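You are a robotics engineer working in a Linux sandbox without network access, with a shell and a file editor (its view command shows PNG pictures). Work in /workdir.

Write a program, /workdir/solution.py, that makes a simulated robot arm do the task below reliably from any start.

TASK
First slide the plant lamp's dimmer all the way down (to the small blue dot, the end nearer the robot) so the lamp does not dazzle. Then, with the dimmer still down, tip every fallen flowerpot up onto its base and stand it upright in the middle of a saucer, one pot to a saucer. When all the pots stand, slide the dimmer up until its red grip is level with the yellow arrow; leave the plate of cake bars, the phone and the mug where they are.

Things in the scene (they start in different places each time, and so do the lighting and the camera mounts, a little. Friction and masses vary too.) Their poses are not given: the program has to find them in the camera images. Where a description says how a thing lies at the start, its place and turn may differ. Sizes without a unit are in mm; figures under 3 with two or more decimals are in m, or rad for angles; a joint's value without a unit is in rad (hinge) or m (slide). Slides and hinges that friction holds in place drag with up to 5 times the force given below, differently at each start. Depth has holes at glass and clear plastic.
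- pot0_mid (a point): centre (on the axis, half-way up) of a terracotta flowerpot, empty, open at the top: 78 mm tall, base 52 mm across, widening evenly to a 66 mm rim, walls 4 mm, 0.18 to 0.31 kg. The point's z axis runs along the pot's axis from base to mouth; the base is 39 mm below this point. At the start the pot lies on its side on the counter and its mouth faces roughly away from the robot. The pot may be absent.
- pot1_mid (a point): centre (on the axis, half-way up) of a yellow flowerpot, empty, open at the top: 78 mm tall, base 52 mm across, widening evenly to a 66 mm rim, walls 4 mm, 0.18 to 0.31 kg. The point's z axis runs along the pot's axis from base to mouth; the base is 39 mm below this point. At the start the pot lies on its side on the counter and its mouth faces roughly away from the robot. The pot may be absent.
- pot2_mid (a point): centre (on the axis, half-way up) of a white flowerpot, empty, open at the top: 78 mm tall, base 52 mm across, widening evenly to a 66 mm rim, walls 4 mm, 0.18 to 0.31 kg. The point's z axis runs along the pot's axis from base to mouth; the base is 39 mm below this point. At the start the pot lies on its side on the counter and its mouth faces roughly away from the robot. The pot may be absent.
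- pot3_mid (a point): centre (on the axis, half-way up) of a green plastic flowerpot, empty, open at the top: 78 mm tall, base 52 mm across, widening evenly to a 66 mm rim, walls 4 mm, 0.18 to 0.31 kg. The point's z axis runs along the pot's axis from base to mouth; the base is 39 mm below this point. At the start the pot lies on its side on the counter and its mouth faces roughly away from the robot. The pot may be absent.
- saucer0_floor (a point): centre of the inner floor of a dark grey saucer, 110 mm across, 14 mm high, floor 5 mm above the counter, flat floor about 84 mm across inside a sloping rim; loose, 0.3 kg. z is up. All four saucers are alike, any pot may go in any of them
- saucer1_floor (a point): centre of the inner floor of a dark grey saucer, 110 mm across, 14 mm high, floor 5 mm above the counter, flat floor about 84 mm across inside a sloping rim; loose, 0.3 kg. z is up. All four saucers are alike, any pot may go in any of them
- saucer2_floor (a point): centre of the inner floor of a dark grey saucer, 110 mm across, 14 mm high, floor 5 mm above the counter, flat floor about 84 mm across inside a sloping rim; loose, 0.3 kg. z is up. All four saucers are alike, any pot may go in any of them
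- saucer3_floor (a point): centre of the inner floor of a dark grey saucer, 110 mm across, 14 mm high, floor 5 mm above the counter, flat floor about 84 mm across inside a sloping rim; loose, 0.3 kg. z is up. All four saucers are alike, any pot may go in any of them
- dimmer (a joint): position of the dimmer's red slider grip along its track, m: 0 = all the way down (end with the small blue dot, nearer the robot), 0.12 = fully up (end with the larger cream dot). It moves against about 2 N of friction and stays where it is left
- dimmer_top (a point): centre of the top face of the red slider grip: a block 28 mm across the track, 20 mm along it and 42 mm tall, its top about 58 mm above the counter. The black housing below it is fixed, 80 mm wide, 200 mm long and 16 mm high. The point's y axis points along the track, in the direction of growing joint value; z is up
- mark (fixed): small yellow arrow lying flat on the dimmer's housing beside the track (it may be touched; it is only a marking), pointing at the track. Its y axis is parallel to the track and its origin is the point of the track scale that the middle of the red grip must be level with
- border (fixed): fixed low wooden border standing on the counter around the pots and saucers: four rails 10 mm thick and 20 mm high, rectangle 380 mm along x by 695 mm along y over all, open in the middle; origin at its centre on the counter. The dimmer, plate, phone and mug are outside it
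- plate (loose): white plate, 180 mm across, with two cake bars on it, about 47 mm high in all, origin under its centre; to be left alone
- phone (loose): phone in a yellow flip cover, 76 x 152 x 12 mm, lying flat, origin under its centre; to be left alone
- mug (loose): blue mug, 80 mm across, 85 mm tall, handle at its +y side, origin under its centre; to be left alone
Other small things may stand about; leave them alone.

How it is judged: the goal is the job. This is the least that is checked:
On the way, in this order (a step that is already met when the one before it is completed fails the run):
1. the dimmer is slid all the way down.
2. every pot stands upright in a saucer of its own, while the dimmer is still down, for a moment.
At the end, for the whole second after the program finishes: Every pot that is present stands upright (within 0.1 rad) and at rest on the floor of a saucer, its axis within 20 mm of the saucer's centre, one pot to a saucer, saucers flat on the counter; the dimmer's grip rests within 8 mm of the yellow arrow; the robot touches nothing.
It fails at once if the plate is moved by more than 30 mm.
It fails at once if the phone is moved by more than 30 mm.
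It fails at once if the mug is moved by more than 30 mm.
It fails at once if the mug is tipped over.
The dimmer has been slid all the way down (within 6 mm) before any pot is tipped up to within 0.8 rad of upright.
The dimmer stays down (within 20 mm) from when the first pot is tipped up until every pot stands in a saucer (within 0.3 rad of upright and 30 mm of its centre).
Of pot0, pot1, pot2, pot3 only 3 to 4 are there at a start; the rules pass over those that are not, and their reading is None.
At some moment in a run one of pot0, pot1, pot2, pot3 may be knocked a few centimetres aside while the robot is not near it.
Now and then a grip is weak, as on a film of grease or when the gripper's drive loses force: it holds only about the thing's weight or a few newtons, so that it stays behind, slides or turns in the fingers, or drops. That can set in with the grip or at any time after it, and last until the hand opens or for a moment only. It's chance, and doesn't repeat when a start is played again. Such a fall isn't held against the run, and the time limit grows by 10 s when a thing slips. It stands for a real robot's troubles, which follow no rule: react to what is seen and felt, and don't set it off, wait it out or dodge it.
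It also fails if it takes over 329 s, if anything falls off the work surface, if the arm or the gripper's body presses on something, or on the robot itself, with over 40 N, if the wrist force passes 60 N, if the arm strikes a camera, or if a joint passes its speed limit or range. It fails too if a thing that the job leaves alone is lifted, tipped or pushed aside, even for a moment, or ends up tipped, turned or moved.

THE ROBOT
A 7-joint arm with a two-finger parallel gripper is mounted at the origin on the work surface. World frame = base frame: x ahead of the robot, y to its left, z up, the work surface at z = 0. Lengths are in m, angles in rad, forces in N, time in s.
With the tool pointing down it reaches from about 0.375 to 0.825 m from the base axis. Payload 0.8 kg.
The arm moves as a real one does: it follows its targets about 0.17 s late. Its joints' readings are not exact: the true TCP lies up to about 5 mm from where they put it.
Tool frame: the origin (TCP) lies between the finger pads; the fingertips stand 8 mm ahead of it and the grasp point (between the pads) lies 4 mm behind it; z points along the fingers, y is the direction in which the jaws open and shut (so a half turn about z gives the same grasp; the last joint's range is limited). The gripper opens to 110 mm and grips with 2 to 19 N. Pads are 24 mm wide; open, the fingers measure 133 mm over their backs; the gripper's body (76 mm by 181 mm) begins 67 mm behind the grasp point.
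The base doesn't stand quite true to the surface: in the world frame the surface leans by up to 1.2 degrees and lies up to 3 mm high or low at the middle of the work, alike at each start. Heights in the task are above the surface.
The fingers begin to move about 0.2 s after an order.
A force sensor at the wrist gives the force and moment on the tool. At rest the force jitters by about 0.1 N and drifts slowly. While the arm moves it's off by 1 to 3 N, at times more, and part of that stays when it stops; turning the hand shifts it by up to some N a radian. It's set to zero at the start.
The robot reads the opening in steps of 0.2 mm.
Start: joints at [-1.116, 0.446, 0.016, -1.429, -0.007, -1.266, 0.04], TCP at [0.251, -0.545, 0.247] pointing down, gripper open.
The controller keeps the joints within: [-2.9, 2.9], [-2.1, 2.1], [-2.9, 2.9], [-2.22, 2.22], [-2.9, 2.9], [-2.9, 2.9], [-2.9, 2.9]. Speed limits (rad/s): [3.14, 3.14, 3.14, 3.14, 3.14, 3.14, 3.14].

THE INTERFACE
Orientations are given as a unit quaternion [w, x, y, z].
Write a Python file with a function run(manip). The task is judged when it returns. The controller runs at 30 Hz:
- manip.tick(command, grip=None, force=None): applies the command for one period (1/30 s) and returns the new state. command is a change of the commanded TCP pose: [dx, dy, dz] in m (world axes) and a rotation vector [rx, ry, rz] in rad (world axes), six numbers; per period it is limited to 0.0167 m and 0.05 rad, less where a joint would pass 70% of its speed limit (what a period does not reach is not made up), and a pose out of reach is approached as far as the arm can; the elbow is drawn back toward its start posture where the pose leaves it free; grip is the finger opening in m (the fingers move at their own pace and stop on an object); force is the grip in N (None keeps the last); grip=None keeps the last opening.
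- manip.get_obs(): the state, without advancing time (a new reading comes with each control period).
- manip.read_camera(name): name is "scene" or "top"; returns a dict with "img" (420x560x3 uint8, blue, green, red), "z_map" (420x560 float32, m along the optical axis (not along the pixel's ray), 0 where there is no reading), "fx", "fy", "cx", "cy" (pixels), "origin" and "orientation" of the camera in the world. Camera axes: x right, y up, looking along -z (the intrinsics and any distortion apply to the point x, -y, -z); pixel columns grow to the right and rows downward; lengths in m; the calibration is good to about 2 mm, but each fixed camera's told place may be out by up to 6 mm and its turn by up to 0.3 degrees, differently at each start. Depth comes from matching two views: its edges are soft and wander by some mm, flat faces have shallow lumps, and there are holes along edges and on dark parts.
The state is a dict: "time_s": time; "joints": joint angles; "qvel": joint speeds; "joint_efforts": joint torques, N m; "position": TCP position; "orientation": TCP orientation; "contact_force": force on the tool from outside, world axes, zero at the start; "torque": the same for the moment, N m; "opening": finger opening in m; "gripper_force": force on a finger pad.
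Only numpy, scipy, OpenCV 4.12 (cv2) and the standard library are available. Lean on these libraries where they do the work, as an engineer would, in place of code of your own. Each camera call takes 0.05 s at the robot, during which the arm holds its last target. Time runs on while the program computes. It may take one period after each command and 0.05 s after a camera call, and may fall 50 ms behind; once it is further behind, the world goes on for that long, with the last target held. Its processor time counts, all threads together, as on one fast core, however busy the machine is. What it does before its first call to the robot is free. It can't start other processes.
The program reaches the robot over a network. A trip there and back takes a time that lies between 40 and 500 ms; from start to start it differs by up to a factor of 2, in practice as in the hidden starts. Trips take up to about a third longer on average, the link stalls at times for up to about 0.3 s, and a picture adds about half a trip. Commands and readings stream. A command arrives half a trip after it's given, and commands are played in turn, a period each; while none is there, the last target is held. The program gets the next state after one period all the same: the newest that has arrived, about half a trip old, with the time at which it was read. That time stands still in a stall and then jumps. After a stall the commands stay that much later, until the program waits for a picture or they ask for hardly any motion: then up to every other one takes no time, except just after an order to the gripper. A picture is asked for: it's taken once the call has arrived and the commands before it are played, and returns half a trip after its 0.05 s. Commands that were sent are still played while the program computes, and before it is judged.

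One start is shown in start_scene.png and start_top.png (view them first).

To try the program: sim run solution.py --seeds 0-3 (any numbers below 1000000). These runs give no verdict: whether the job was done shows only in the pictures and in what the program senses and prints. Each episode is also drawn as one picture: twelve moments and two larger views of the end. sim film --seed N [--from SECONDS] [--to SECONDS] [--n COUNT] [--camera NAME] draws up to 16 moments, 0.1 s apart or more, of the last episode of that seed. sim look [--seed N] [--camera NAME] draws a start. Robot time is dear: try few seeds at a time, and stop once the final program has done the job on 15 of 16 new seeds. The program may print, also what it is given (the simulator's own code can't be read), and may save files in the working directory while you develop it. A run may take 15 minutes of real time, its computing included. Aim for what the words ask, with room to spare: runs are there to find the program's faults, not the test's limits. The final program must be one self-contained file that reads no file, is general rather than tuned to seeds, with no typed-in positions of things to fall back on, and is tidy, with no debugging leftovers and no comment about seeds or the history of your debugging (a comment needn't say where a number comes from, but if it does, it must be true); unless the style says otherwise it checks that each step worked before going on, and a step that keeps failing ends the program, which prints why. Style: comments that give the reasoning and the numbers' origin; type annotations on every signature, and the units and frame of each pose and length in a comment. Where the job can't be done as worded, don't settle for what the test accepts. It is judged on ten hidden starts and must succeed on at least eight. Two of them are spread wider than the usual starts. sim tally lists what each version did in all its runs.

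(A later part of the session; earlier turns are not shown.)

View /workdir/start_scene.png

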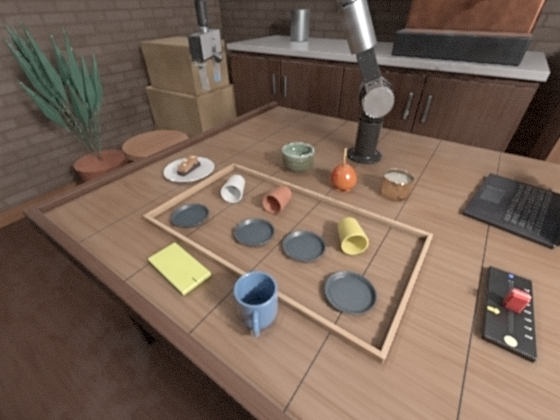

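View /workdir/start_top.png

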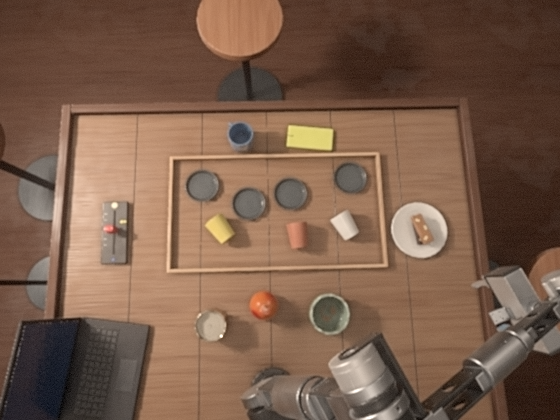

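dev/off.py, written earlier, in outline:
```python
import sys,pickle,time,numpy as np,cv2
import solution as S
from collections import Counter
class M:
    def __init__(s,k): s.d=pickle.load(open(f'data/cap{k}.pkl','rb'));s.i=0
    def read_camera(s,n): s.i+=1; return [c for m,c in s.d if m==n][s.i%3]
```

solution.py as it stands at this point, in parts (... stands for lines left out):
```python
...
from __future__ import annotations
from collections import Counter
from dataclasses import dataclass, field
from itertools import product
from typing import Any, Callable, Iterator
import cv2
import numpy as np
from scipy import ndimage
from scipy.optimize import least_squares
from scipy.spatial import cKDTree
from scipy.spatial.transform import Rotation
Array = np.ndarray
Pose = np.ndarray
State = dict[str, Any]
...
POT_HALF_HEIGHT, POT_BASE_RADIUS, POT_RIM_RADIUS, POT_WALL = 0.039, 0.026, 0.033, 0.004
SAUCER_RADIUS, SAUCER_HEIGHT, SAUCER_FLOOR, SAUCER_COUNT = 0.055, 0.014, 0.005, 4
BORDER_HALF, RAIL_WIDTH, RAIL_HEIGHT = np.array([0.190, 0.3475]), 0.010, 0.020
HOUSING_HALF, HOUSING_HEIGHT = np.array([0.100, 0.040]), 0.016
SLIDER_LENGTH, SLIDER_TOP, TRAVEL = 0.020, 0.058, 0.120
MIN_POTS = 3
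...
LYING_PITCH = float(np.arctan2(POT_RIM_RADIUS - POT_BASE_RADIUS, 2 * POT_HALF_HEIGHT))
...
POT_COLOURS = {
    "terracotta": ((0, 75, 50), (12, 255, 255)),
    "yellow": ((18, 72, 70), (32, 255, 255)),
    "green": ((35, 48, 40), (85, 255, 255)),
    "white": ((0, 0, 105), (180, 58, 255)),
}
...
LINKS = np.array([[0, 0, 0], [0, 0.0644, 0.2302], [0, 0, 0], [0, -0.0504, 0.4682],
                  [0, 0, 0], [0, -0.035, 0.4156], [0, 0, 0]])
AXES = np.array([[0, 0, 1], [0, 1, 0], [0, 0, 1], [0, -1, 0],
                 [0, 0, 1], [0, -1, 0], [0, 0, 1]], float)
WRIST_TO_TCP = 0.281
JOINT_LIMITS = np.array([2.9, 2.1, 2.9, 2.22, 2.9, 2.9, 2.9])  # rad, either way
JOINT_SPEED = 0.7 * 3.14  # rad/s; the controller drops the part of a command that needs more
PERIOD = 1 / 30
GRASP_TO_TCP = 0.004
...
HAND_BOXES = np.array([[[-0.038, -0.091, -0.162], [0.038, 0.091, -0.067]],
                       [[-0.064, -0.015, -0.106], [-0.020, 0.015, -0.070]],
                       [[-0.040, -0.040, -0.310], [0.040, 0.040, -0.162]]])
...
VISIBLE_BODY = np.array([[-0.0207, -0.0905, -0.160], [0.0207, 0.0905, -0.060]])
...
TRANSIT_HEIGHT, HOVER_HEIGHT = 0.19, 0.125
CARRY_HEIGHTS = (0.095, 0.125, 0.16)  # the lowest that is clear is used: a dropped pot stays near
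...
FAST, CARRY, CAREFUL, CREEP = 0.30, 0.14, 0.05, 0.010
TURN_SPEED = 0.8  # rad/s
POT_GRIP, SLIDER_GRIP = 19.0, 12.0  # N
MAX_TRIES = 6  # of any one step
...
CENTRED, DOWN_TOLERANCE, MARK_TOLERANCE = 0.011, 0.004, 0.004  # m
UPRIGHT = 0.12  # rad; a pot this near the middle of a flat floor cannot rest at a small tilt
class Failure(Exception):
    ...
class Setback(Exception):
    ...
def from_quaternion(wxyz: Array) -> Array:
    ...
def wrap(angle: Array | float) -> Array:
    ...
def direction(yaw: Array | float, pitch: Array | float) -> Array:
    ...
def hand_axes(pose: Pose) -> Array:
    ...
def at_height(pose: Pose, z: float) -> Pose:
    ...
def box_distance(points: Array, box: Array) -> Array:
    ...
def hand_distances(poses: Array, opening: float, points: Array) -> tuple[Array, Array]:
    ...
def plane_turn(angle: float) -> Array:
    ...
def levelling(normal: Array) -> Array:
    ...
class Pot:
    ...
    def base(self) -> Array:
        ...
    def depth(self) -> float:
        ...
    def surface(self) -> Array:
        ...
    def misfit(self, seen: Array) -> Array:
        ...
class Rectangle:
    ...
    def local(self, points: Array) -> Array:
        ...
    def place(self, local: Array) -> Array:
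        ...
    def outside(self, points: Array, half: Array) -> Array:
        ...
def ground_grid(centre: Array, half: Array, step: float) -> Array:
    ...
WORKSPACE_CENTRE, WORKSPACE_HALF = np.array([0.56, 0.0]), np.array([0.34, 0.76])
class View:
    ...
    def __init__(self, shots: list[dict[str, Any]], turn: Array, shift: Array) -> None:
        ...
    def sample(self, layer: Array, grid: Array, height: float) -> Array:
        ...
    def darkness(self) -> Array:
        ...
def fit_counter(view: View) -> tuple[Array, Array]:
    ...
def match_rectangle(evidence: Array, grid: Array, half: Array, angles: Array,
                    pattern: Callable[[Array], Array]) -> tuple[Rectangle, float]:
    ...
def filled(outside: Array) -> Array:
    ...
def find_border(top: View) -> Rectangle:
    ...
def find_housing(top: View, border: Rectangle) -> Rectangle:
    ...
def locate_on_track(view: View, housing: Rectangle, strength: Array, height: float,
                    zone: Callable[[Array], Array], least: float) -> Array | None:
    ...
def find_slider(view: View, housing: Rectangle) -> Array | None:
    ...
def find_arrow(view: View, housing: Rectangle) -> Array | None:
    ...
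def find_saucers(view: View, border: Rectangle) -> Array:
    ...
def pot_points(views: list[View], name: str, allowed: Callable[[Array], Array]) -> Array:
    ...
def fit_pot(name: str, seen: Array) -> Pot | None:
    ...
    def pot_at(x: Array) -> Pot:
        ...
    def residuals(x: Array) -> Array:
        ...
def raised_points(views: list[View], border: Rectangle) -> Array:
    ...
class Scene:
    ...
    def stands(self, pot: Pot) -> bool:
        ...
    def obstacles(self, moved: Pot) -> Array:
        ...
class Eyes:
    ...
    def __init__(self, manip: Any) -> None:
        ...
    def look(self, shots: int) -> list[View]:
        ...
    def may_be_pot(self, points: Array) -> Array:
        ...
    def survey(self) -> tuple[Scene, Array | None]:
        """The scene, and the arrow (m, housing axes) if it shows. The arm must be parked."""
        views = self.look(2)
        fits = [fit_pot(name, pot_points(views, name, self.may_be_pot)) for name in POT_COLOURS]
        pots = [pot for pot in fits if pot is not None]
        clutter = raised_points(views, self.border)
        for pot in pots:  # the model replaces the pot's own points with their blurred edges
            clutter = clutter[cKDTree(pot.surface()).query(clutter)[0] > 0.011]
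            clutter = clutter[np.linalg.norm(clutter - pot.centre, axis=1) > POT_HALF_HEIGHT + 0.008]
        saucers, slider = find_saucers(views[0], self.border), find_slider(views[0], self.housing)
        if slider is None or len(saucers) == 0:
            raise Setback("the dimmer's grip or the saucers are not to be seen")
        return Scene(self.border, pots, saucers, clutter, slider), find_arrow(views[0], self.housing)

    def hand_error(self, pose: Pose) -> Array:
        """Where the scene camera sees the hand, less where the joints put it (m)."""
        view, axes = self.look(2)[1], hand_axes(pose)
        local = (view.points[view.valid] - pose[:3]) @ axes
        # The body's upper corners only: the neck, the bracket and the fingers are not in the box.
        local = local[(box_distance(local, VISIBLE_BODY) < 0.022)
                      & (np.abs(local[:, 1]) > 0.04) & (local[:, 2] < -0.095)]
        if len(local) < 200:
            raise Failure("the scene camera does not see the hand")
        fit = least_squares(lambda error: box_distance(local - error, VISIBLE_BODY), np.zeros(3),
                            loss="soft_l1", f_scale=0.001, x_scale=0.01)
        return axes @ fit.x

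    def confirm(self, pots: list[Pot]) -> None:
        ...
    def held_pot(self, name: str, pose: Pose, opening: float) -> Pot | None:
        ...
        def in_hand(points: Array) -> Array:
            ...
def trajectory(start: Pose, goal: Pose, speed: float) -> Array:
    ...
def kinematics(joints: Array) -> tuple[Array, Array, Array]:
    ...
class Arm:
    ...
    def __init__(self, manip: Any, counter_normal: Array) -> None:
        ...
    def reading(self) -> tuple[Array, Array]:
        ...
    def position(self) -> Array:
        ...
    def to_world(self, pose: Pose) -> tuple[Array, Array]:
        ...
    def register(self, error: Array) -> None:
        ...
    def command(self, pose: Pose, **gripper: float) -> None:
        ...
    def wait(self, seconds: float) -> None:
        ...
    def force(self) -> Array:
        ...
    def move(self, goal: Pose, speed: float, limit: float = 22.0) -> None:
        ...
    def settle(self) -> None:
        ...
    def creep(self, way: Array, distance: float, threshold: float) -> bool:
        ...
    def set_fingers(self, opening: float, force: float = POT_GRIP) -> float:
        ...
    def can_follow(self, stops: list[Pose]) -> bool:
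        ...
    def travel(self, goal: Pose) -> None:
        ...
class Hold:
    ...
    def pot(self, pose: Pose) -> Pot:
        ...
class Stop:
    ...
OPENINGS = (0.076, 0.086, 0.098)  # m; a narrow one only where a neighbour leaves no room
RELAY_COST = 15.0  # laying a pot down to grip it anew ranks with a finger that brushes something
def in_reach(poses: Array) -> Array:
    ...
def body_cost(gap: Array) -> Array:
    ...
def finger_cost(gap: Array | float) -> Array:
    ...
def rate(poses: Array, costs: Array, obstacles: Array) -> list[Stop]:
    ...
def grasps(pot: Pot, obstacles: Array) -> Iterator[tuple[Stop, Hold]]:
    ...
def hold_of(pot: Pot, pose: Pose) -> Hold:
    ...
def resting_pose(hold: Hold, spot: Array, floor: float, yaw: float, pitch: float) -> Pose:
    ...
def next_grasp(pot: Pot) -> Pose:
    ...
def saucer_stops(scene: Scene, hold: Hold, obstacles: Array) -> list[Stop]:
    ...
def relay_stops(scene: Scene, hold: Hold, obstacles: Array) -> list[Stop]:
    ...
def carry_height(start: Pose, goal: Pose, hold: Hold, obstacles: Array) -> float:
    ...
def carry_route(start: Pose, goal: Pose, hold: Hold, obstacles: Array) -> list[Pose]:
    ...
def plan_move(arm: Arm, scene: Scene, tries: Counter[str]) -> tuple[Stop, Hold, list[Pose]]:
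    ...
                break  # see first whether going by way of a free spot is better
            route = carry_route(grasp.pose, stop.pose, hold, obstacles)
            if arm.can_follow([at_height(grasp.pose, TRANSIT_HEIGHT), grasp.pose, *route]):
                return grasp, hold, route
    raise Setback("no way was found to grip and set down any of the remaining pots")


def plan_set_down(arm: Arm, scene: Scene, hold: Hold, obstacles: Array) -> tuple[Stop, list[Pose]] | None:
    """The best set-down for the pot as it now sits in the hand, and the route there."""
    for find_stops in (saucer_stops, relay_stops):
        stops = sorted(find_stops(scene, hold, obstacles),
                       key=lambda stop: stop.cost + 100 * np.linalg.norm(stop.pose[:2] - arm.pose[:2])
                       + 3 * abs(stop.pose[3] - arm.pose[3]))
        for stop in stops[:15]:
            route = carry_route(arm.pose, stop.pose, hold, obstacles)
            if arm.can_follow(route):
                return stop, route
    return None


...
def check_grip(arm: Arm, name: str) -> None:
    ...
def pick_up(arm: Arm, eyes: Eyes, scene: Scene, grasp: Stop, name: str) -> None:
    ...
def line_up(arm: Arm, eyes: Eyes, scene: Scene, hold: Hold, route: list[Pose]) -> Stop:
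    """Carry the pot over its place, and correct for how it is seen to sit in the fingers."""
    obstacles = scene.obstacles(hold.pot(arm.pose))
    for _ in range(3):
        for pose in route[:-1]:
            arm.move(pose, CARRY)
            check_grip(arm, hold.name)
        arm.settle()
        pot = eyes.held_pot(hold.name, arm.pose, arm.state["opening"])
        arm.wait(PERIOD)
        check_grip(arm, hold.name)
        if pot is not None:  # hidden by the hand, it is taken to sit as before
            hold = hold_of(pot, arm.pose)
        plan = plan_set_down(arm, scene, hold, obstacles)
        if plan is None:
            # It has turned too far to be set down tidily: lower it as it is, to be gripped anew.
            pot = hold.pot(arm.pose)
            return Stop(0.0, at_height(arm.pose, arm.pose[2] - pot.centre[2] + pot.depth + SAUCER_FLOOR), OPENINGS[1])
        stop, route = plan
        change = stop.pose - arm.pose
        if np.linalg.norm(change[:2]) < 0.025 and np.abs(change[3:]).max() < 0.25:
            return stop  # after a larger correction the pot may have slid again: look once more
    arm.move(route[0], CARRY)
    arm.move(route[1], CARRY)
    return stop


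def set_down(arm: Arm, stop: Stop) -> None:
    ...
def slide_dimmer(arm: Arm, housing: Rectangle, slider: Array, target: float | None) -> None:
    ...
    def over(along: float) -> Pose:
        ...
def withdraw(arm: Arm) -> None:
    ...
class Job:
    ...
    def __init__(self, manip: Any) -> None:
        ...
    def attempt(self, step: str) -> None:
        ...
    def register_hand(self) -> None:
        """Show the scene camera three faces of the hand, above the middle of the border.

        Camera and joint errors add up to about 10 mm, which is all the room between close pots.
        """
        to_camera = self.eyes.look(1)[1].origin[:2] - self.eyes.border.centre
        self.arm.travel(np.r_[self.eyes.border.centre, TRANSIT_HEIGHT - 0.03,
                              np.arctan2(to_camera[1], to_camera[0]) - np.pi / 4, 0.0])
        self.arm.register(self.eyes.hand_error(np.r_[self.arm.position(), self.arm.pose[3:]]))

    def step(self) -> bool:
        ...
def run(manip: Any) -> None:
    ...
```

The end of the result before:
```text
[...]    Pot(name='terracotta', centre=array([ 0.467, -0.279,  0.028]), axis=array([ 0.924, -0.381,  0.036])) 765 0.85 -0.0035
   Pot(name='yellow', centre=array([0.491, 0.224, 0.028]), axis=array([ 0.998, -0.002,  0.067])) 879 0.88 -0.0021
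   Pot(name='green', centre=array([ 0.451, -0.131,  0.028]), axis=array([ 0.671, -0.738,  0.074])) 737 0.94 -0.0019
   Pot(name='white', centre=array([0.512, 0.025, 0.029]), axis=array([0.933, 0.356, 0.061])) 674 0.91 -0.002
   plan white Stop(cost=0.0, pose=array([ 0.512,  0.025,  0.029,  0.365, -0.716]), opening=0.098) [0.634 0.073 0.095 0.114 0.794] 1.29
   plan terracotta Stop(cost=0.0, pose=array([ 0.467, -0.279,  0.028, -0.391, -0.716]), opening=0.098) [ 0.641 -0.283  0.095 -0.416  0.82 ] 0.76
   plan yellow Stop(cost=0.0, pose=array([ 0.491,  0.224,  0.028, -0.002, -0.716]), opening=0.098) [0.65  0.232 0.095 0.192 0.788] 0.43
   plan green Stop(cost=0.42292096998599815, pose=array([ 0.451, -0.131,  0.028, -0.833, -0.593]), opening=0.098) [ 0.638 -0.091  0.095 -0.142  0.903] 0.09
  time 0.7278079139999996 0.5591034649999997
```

```bash
cd /workdir; cat > dev/cl.py <<'E'
from off import *
ims=[]
for k in (0,1,2):
    e=S.Eyes(M(k));sc,_=e.survey();im=np.full((500,900,3),255,'u1')
    px=lambda p:(int(450-p[1]*1000),int(800-p[0]*1000))
    for p in sc.pots:
        for q in p.surface(): cv2.circle(im,px(q),1,(180,180,180),-1)
    for q in sc.clutter[np.argsort(sc.clutter[:,2])]:
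        cv2.circle(im,px(q),2,cv2.applyColorMap(np.uint8([[min(q[2]/.08,1)*255]]),cv2.COLORMAP_TURBO)[0,0].tolist(),-1)
    ims.append(im)
cv2.imwrite('dev/a.png',np.vstack(ims))
E
python3 dev/cl.py
```

View /workdir/dev/a.png

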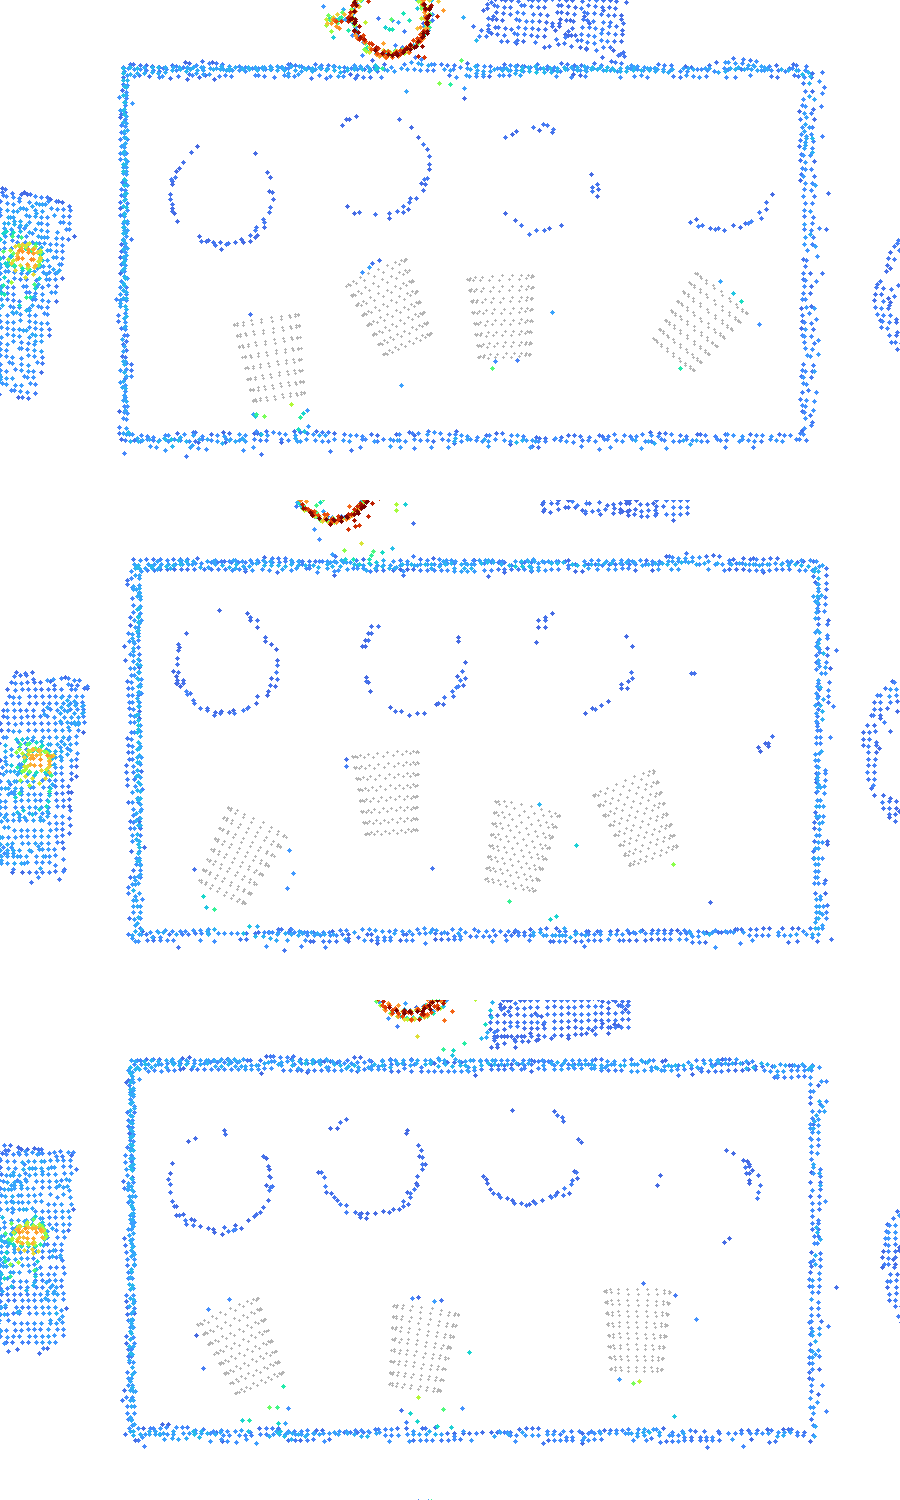

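```bash
cd /workdir; python3 - <<'E'
s=open('solution.py').read()
s=s.replace('''        clutter = raised_points(views, self.border)
        for pot in pots:  # the model replaces the pot's own points with their blurred edges
            clutter = clutter[cKDTree(pot.surface()).query(clutter)[0] > 0.011]
            clutter = clutter[np.linalg.norm(clutter - pot.centre, axis=1) > POT_HALF_HEIGHT + 0.008]
        saucers, slider = find_saucers(views[0], self.border), find_slider(views[0], self.housing)
        if slider is None or len(saucers) == 0:
            raise Setback("the dimmer's grip or the saucers are not to be seen")
''','''        saucers, slider = find_saucers(views[0], self.border), find_slider(views[0], self.housing)
        if slider is None or len(saucers) == 0:
            raise Setback("the dimmer's grip or the saucers are not to be seen")
        clutter = raised_points(views, self.border)
        for pot in pots:  # the model replaces the pot's own points
            clutter = clutter[cKDTree(pot.surface()).query(clutter)[0] > 0.015]
            clutter = clutter[np.linalg.norm(clutter - pot.centre, axis=1) > POT_HALF_HEIGHT]
        # Soft depth edges leave thin trails of points behind things; real surfaces are denser.
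        clutter = clutter[cKDTree(clutter).query_ball_point(clutter, 0.014, return_length=True) > 5]
        rim = SAUCER_RADIUS * direction(np.arange(0, 2 * np.pi, 0.15), 0.0)  # too thin for the depth
        clutter = np.vstack([clutter, *(rim + [x, y, SAUCER_HEIGHT] for x, y in saucers)])
''')
open('solution.py','w').write(s)
E
OMP_NUM_THREADS=1 python3 dev/off.py | grep plan
cat > dev/dbg.py <<'E'
import numpy as np, pickle, sys, types, os
np.set_printoptions(precision=3,suppress=True,linewidth=200)
S=types.ModuleType('solution'); sys.modules['solution']=S
exec(compile(open('/workdir/solution.py').read(),'solution.py','exec'),S.__dict__)
class W:
    def __init__(s,m): s.m=m; s.log=[]; s.pics=[]
    def get_obs(s): return s.m.get_obs()
    def tick(s,c,**k):
        r=s.m.tick(c,**k); s.log.append((c,k,r)); return r
    def read_camera(s,n):
        r=s.m.read_camera(n); s.pics.append((len(s.log),n,r)); return r
def trace(o,n,f):
    g=getattr(o,n)
    def h(*a,**k):
        r=g(*a,**k); print('   ',n,f(r,*a)); return r
    setattr(o,n,h)
trace(S.Eyes,'survey',lambda r,e:(r[0].slider*1e3,None if r[1] is None else r[1]*1e3,[(p.name[0],p.centre,p.axis,round(1e3*float(np.linalg.norm(r[0].saucers-p.base[:2],axis=1).min()),1)) if not r[0].stands(p) else (p.name[0],round(1e3*float(np.linalg.norm(r[0].saucers-p.base[:2],axis=1).min()),1),round(float(np.arccos(p.axis[2])),3)) for p in r[0].pots],len(r[0].saucers)))
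trace(S.Eyes,'hand_error',lambda r,*a:r*1e3)
trace(S.Eyes,'held_pot',lambda r,e,n,p,o:r and (S.hold_of(r,p).offset*1e3,r.axis,round(o,4)))
trace(S,'plan_move',lambda r,*a:(r[0],r[2][1]))
trace(S,'plan_set_down',lambda r,*a:r and r[0])
trace(S.Arm,'creep',lambda r,a,*b:(r,a.position(),a.state['contact_force'],a.state['opening']))
def run(manip):
    w=W(manip)
    try: S.run(w)
    finally:
        k=int(abs(w.pics[0][2]['origin'][0])*1e6)%10000; print('log',k)
        pickle.dump((w.log,w.pics),open(f'/workdir/data/run{k}.pkl','wb'))
E
sim run dev/dbg.py --seeds 1
```

```text
   plan green Stop(cost=0.0, pose=array([ 0.476, -0.248,  0.029, -0.667, -0.716]), opening=0.098) [ 0.623 -0.269  0.095 -0.407  0.817] 1.24
   plan yellow Stop(cost=0.005140023045766604, pose=array([ 0.491,  0.058,  0.028,  0.417, -0.716]), opening=0.098) [0.637 0.075 0.095 0.117 0.785] 0.7
   plan white Stop(cost=0.0, pose=array([ 0.483, -0.053,  0.028,  0.05 , -0.716]), opening=0.098) [ 0.623 -0.09   0.095 -0.143  0.784] 0.31
   plan terracotta Stop(cost=0.0, pose=array([ 0.441,  0.177,  0.029,  0.156, -0.716]), opening=0.098) [0.608 0.229 0.095 0.361 0.799] 0.1
   plan yellow Stop(cost=0.0, pose=array([ 0.507,  0.062,  0.029,  0.076, -0.716]), opening=0.098) [0.64  0.039 0.095 0.061 0.8  ] 1.35
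   plan green Stop(cost=0.0, pose=array([ 0.443,  0.21 ,  0.028, -0.47 , -0.716]), opening=0.098) [0.64  0.227 0.095 0.34  0.784] 0.77
   plan white Stop(cost=2.6680811143390946, pose=array([ 0.48 , -0.189,  0.028,  0.384, -0.593]), opening=0.098) [ 0.59  -0.28   0.095 -0.444  0.896] 0.23
   plan terracotta Stop(cost=0.0, pose=array([ 0.453, -0.069,  0.027, -0.222, -0.716]), opening=0.098) [ 0.64  -0.131  0.095 -0.201  0.765] 0.08
   plan terracotta Stop(cost=0.0, pose=array([ 0.469, -0.187,  0.028, -0.016, -0.716]), opening=0.098) [ 0.61  -0.255  0.095 -0.396  0.773] 0.87
   plan white Stop(cost=0.0, pose=array([ 0.453,  0.206,  0.029,  0.414, -0.716]), opening=0.098) [0.622 0.232 0.095 0.357 0.793] 0.53
   plan green Stop(cost=0.0, pose=array([ 0.451,  0.029,  0.028, -0.14 , -0.716]), opening=0.098) [0.637 0.08  0.095 0.125 0.781] 0.2
   plan white Stop(cost=0.0, pose=array([ 0.491,  0.059,  0.029,  0.124, -0.838]), opening=0.098) [0.667 0.059 0.095 0.088 0.693] 1.05
   plan green Stop(cost=0.0, pose=array([ 0.463, -0.28 ,  0.029, -0.505, -0.838]), opening=0.098) [ 0.648 -0.244  0.095 -0.36   0.681] 0.53
   plan yellow Stop(cost=0.0, pose=array([ 0.449, -0.115,  0.028,  0.297, -0.716]), opening=0.098) [ 0.655 -0.096  0.095 -0.145  0.77 ] 0.2
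   plan yellow Stop(cost=0.0, pose=array([ 0.487,  0.012,  0.029, -0.024, -0.838]), opening=0.098) [0.632 0.052 0.095 0.082 0.659] 1.1
   plan white Stop(cost=0.0, pose=array([ 0.482,  0.145,  0.029, -0.329, -0.716]), opening=0.098) [0.619 0.211 0.095 0.329 0.806] 0.68
   plan terracotta Stop(cost=1.0000000000000027, pose=array([ 0.492, -0.17 ,  0.028,  0.034, -0.716]), opening=0.086) [ 0.61  -0.104  0.095 -0.169  0.767] 0.26
   plan green Stop(cost=0.0, pose=array([ 0.475, -0.269,  0.029, -0.259, -0.716]), opening=0.098) [ 0.602 -0.265  0.095 -0.414  0.803] 0.08
   plan white Stop(cost=0.0, pose=array([ 0.512,  0.025,  0.029,  0.365, -0.716]), opening=0.098) [0.634 0.073 0.095 0.114 0.794] 1.41
   plan terracotta Stop(cost=0.0, pose=array([ 0.467, -0.279,  0.028, -0.391, -0.716]), opening=0.098) [ 0.641 -0.283  0.095 -0.416  0.82 ] 0.77
   plan green Stop(cost=0.0, pose=array([ 0.451, -0.131,  0.028, -0.833, -0.716]), opening=0.098) [ 0.638 -0.091  0.095 -0.142  0.781] 0.46
   plan yellow Stop(cost=0.0, pose=array([ 0.491,  0.224,  0.028, -0.002, -0.716]), opening=0.098) [0.65  0.232 0.095 0.192 0.788] 0.15
seed 1: stopped at 148.14 s: the program stopped with an error, or used up its computing time (148.14 s, 5.19 s of it while the program computed)
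  peaks (forces smoothed over 0.04 s; joint_speed as a share of its limit): {'wrist_N': 11.42, 'joint_speed': 0.5}
  printed:
    Traceback (most recent call last):
      File "/workdir/dev/dbg.py", line 28, in run
        pickle.dump((w.log,w.pics),open(f'/workdir/data/run{k}.pkl','wb'))
        ~~~~~~~~~~~^^^^^^^^^^^^^^^^^^^^^^^^^^^^^^^^^^^^^^^^^^^^^^^^^^^^^^^
    OSError: [Errno 27] File too large
        survey (array([35.856, -1.815]), array([ 29.176, -29.156]), [('t', array([0.441, 0.177, 0.029]), array([0.992, 0.111, 0.066]), 213.0), ('y', array([0.49 , 0.057, 0.028]), array([0.908, 0.41 , 0.086]), 184.8), ('g', array([ 0.476, -0.248,  0.029]), array([ 0.772, -0.634,  0.049]), 183.1), ('w', array([ 0.475, -0.055,  0.027]), array([0.994, 0.078, 0.073]), 189.5)], 4)
        hand_error [-5.987  0.982  0.499]
      8.3 s: slide the dimmer down
        creep (False, array([0.446, 0.447, 0.044]), array([5.008, 0.44 , 3.035]), 0.01992)
        survey (array([-61.381,  -3.436]), array([ 29.53, -27.83]), [('t', array([0.442, 0.176, 0.029]), array([0.991, 0.121, 0.05 ]), 213.0), ('y', array([0.491, 0.057, 0.028]), array([0.91 , 0.41 , 0.064]), 184.4), ('g', array([ 0.478, -0.248,  0.029]), array([ 0.802, -0.597,  0.034]), 181.8), ('w', array([ 0.476, -0.054,  0.027]), array([0.993, 0.071, 0.089]), 188.3)], 4)
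        plan_move (Stop(cost=0.04423008109443741, pose=array([ 0.491,  0.057,  0.028,  0.423, -0.716]), opening=0.098), array([0.637, 0.075, 0.095, 0.117, 0.791]))
     31.4 s: yellow
        held_pot (array([-1.207, -1.2  ,  2.731]), array([-0.022, -0.033,  0.999]), 0.0624)
        plan_set_down Stop(cost=1.194857750908731, pose=array([0.636, 0.074, 0.047, 0.117, 0.765]), opening=0.098)
        creep (True, array([0.636, 0.074, 0.05 ]), array([-1.443,  2.135,  3.379]), 0.062416)
        survey (array([-61.377,  -3.468]), array([ 29.686, -27.839]), [('t', array([0.442, 0.177, 0.029]), array([0.993, 0.104, 0.062]), 212.4), ('y', 0.5, 0.037), ('g', array([ 0.475, -0.248,  0.029]), array([ 0.796, -0.603,  0.042]), 184.1), ('w', array([0.44 , 0.003, 0.028]), array([ 0.957, -0.281,  0.073]), 243.2)], 4)
        plan_move (Stop(cost=0.0, pose=array([ 0.475, -0.248,  0.029, -0.648, -0.716]), opening=0.098), array([ 0.623, -0.269,  0.095, -0.407,  0.813]))
     56.2 s: green
        held_pot (array([ 0.881, -1.132, -1.085]), array([-0.05 , -0.081,  0.995]), 0.0616)
        plan_set_down Stop(cost=1.575166822926049, pose=array([ 0.623, -0.27 ,  0.043, -0.407,  0.8  ]), opening=0.098)
        creep (True, array([ 0.624, -0.27 ,  0.045]), array([-1.614,  2.19 ,  5.359]), 0.061586)
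        survey (array([-61.435,  -3.326]), array([ 29.599, -27.822]), [('t', array([0.442, 0.177, 0.029]), array([0.99 , 0.131, 0.047]), 212.2), ('y', 0.6, 0.029), ('g', 7.0, 0.08), ('w', array([0.44 , 0.003, 0.029]), array([ 0.964, -0.26 ,  0.052]), 243.2)], 4)
        plan_move (Stop(cost=0.0, pose=array([ 0.442,  0.177,  0.029,  0.131, -0.716]), opening=0.098), array([0.608, 0.229, 0.095, 0.361, 0.808]))
     77.8 s: terracotta
        held_pot (array([ 0.977, -0.989,  3.611]), array([-0.068, -0.036,  0.997]), 0.0626)
        plan_set_down Stop(cost=1.0712949252350235, pose=array([0.605, 0.227, 0.046, 0.361, 0.732]), opening=0.098)
        creep (True, array([0.606, 0.228, 0.049]), array([-1.817,  1.854,  3.737]), 0.062582)
        survey (array([-61.42 ,  -3.724]), array([ 29.589, -27.803]), [('t', 3.6, 0.039), ('y', 0.5, 0.036), ('g', 7.0, 0.103), ('w', array([0.437, 0.004, 0.028]), array([ 0.959, -0.274,  0.07 ]), 246.2)], 4)
        plan_move (Stop(cost=0.0, pose=array([ 0.437,  0.004,  0.028, -0.279, -0.716]), opening=0.098), array([ 0.623, -0.09 ,  0.095, -0.143,  0.785]))
    101.8 s: white
        held_pot (array([ 1.263,  0.112, -1.529]), array([-0.006, -0.048,  0.999]), 0.0616)
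        plan_set_down Stop(cost=1.5515031693611077, pose=array([ 0.623, -0.09 ,  0.042, -0.143,  0.786]), opening=0.098)
        creep (True, array([ 0.624, -0.09 ,  0.045]), array([-1.406,  2.038,  4.306]), 0.061586)
        survey (array([-61.427,  -3.578]), array([ 29.641, -27.869]), [('t', 3.0, 0.023), ('y', 1.5, 0.038), ('g', 7.3, 0.089), ('w', 0.1, 0.046)], 4)
    124.3 s: slide the dimmer to the arrow
        survey (array([32.119, -0.732]), array([ 29.5  , -29.118]), [('t', 2.9, 0.012), ('y', 1.0, 0.039), ('g', 8.4, 0.099), ('w', 1.2, 0.044)], 4)
    done: every pot stands in a saucer and the dimmer is at its arrow
    log 4044
seed 1 drawn, picture: /workdir/pics/film_8_1.png
1 run
```

View /workdir/pics/film_8_1.png

```bash
cd /workdir; ls -la data; cat > dev/ld.py <<'E'
import pickle,numpy as np
np.set_printoptions(precision=3,suppress=True,linewidth=200)
E
```

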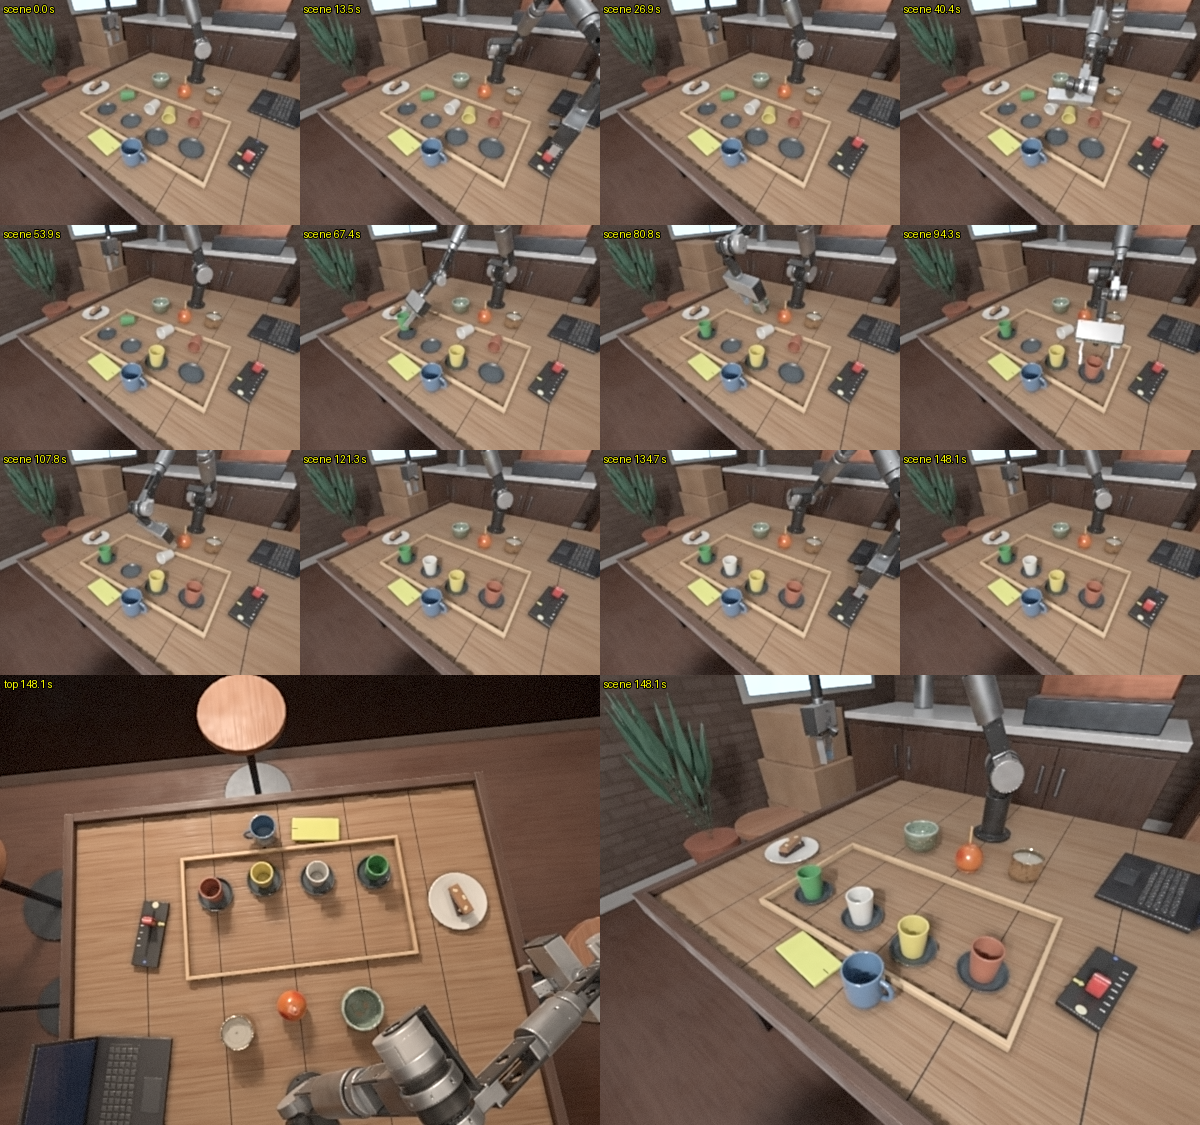

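```text
total 156208
drwxr-xr-x 2 agent agent     4096 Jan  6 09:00 .
drwxr-xr-x 5 agent agent     4096 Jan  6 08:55 ..
-rw-r--r-- 1 agent agent  9880263 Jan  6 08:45 cap0.pkl
-rw-r--r-- 1 agent agent  9880263 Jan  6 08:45 cap1.pkl
-rw-r--r-- 1 agent agent  9880263 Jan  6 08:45 cap2.pkl
-rw-r--r-- 1 agent agent  9880263 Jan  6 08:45 cap3.pkl
-rw-r--r-- 1 agent agent  9880263 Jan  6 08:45 cap4.pkl
-rw-r--r-- 1 agent agent  9880263 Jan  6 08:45 cap5.pkl
-rw-r--r-- 1 agent agent 33536956 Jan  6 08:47 kin.pkl
-rw-r--r-- 1 agent agent 67108864 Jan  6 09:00 run4044.pkl
```

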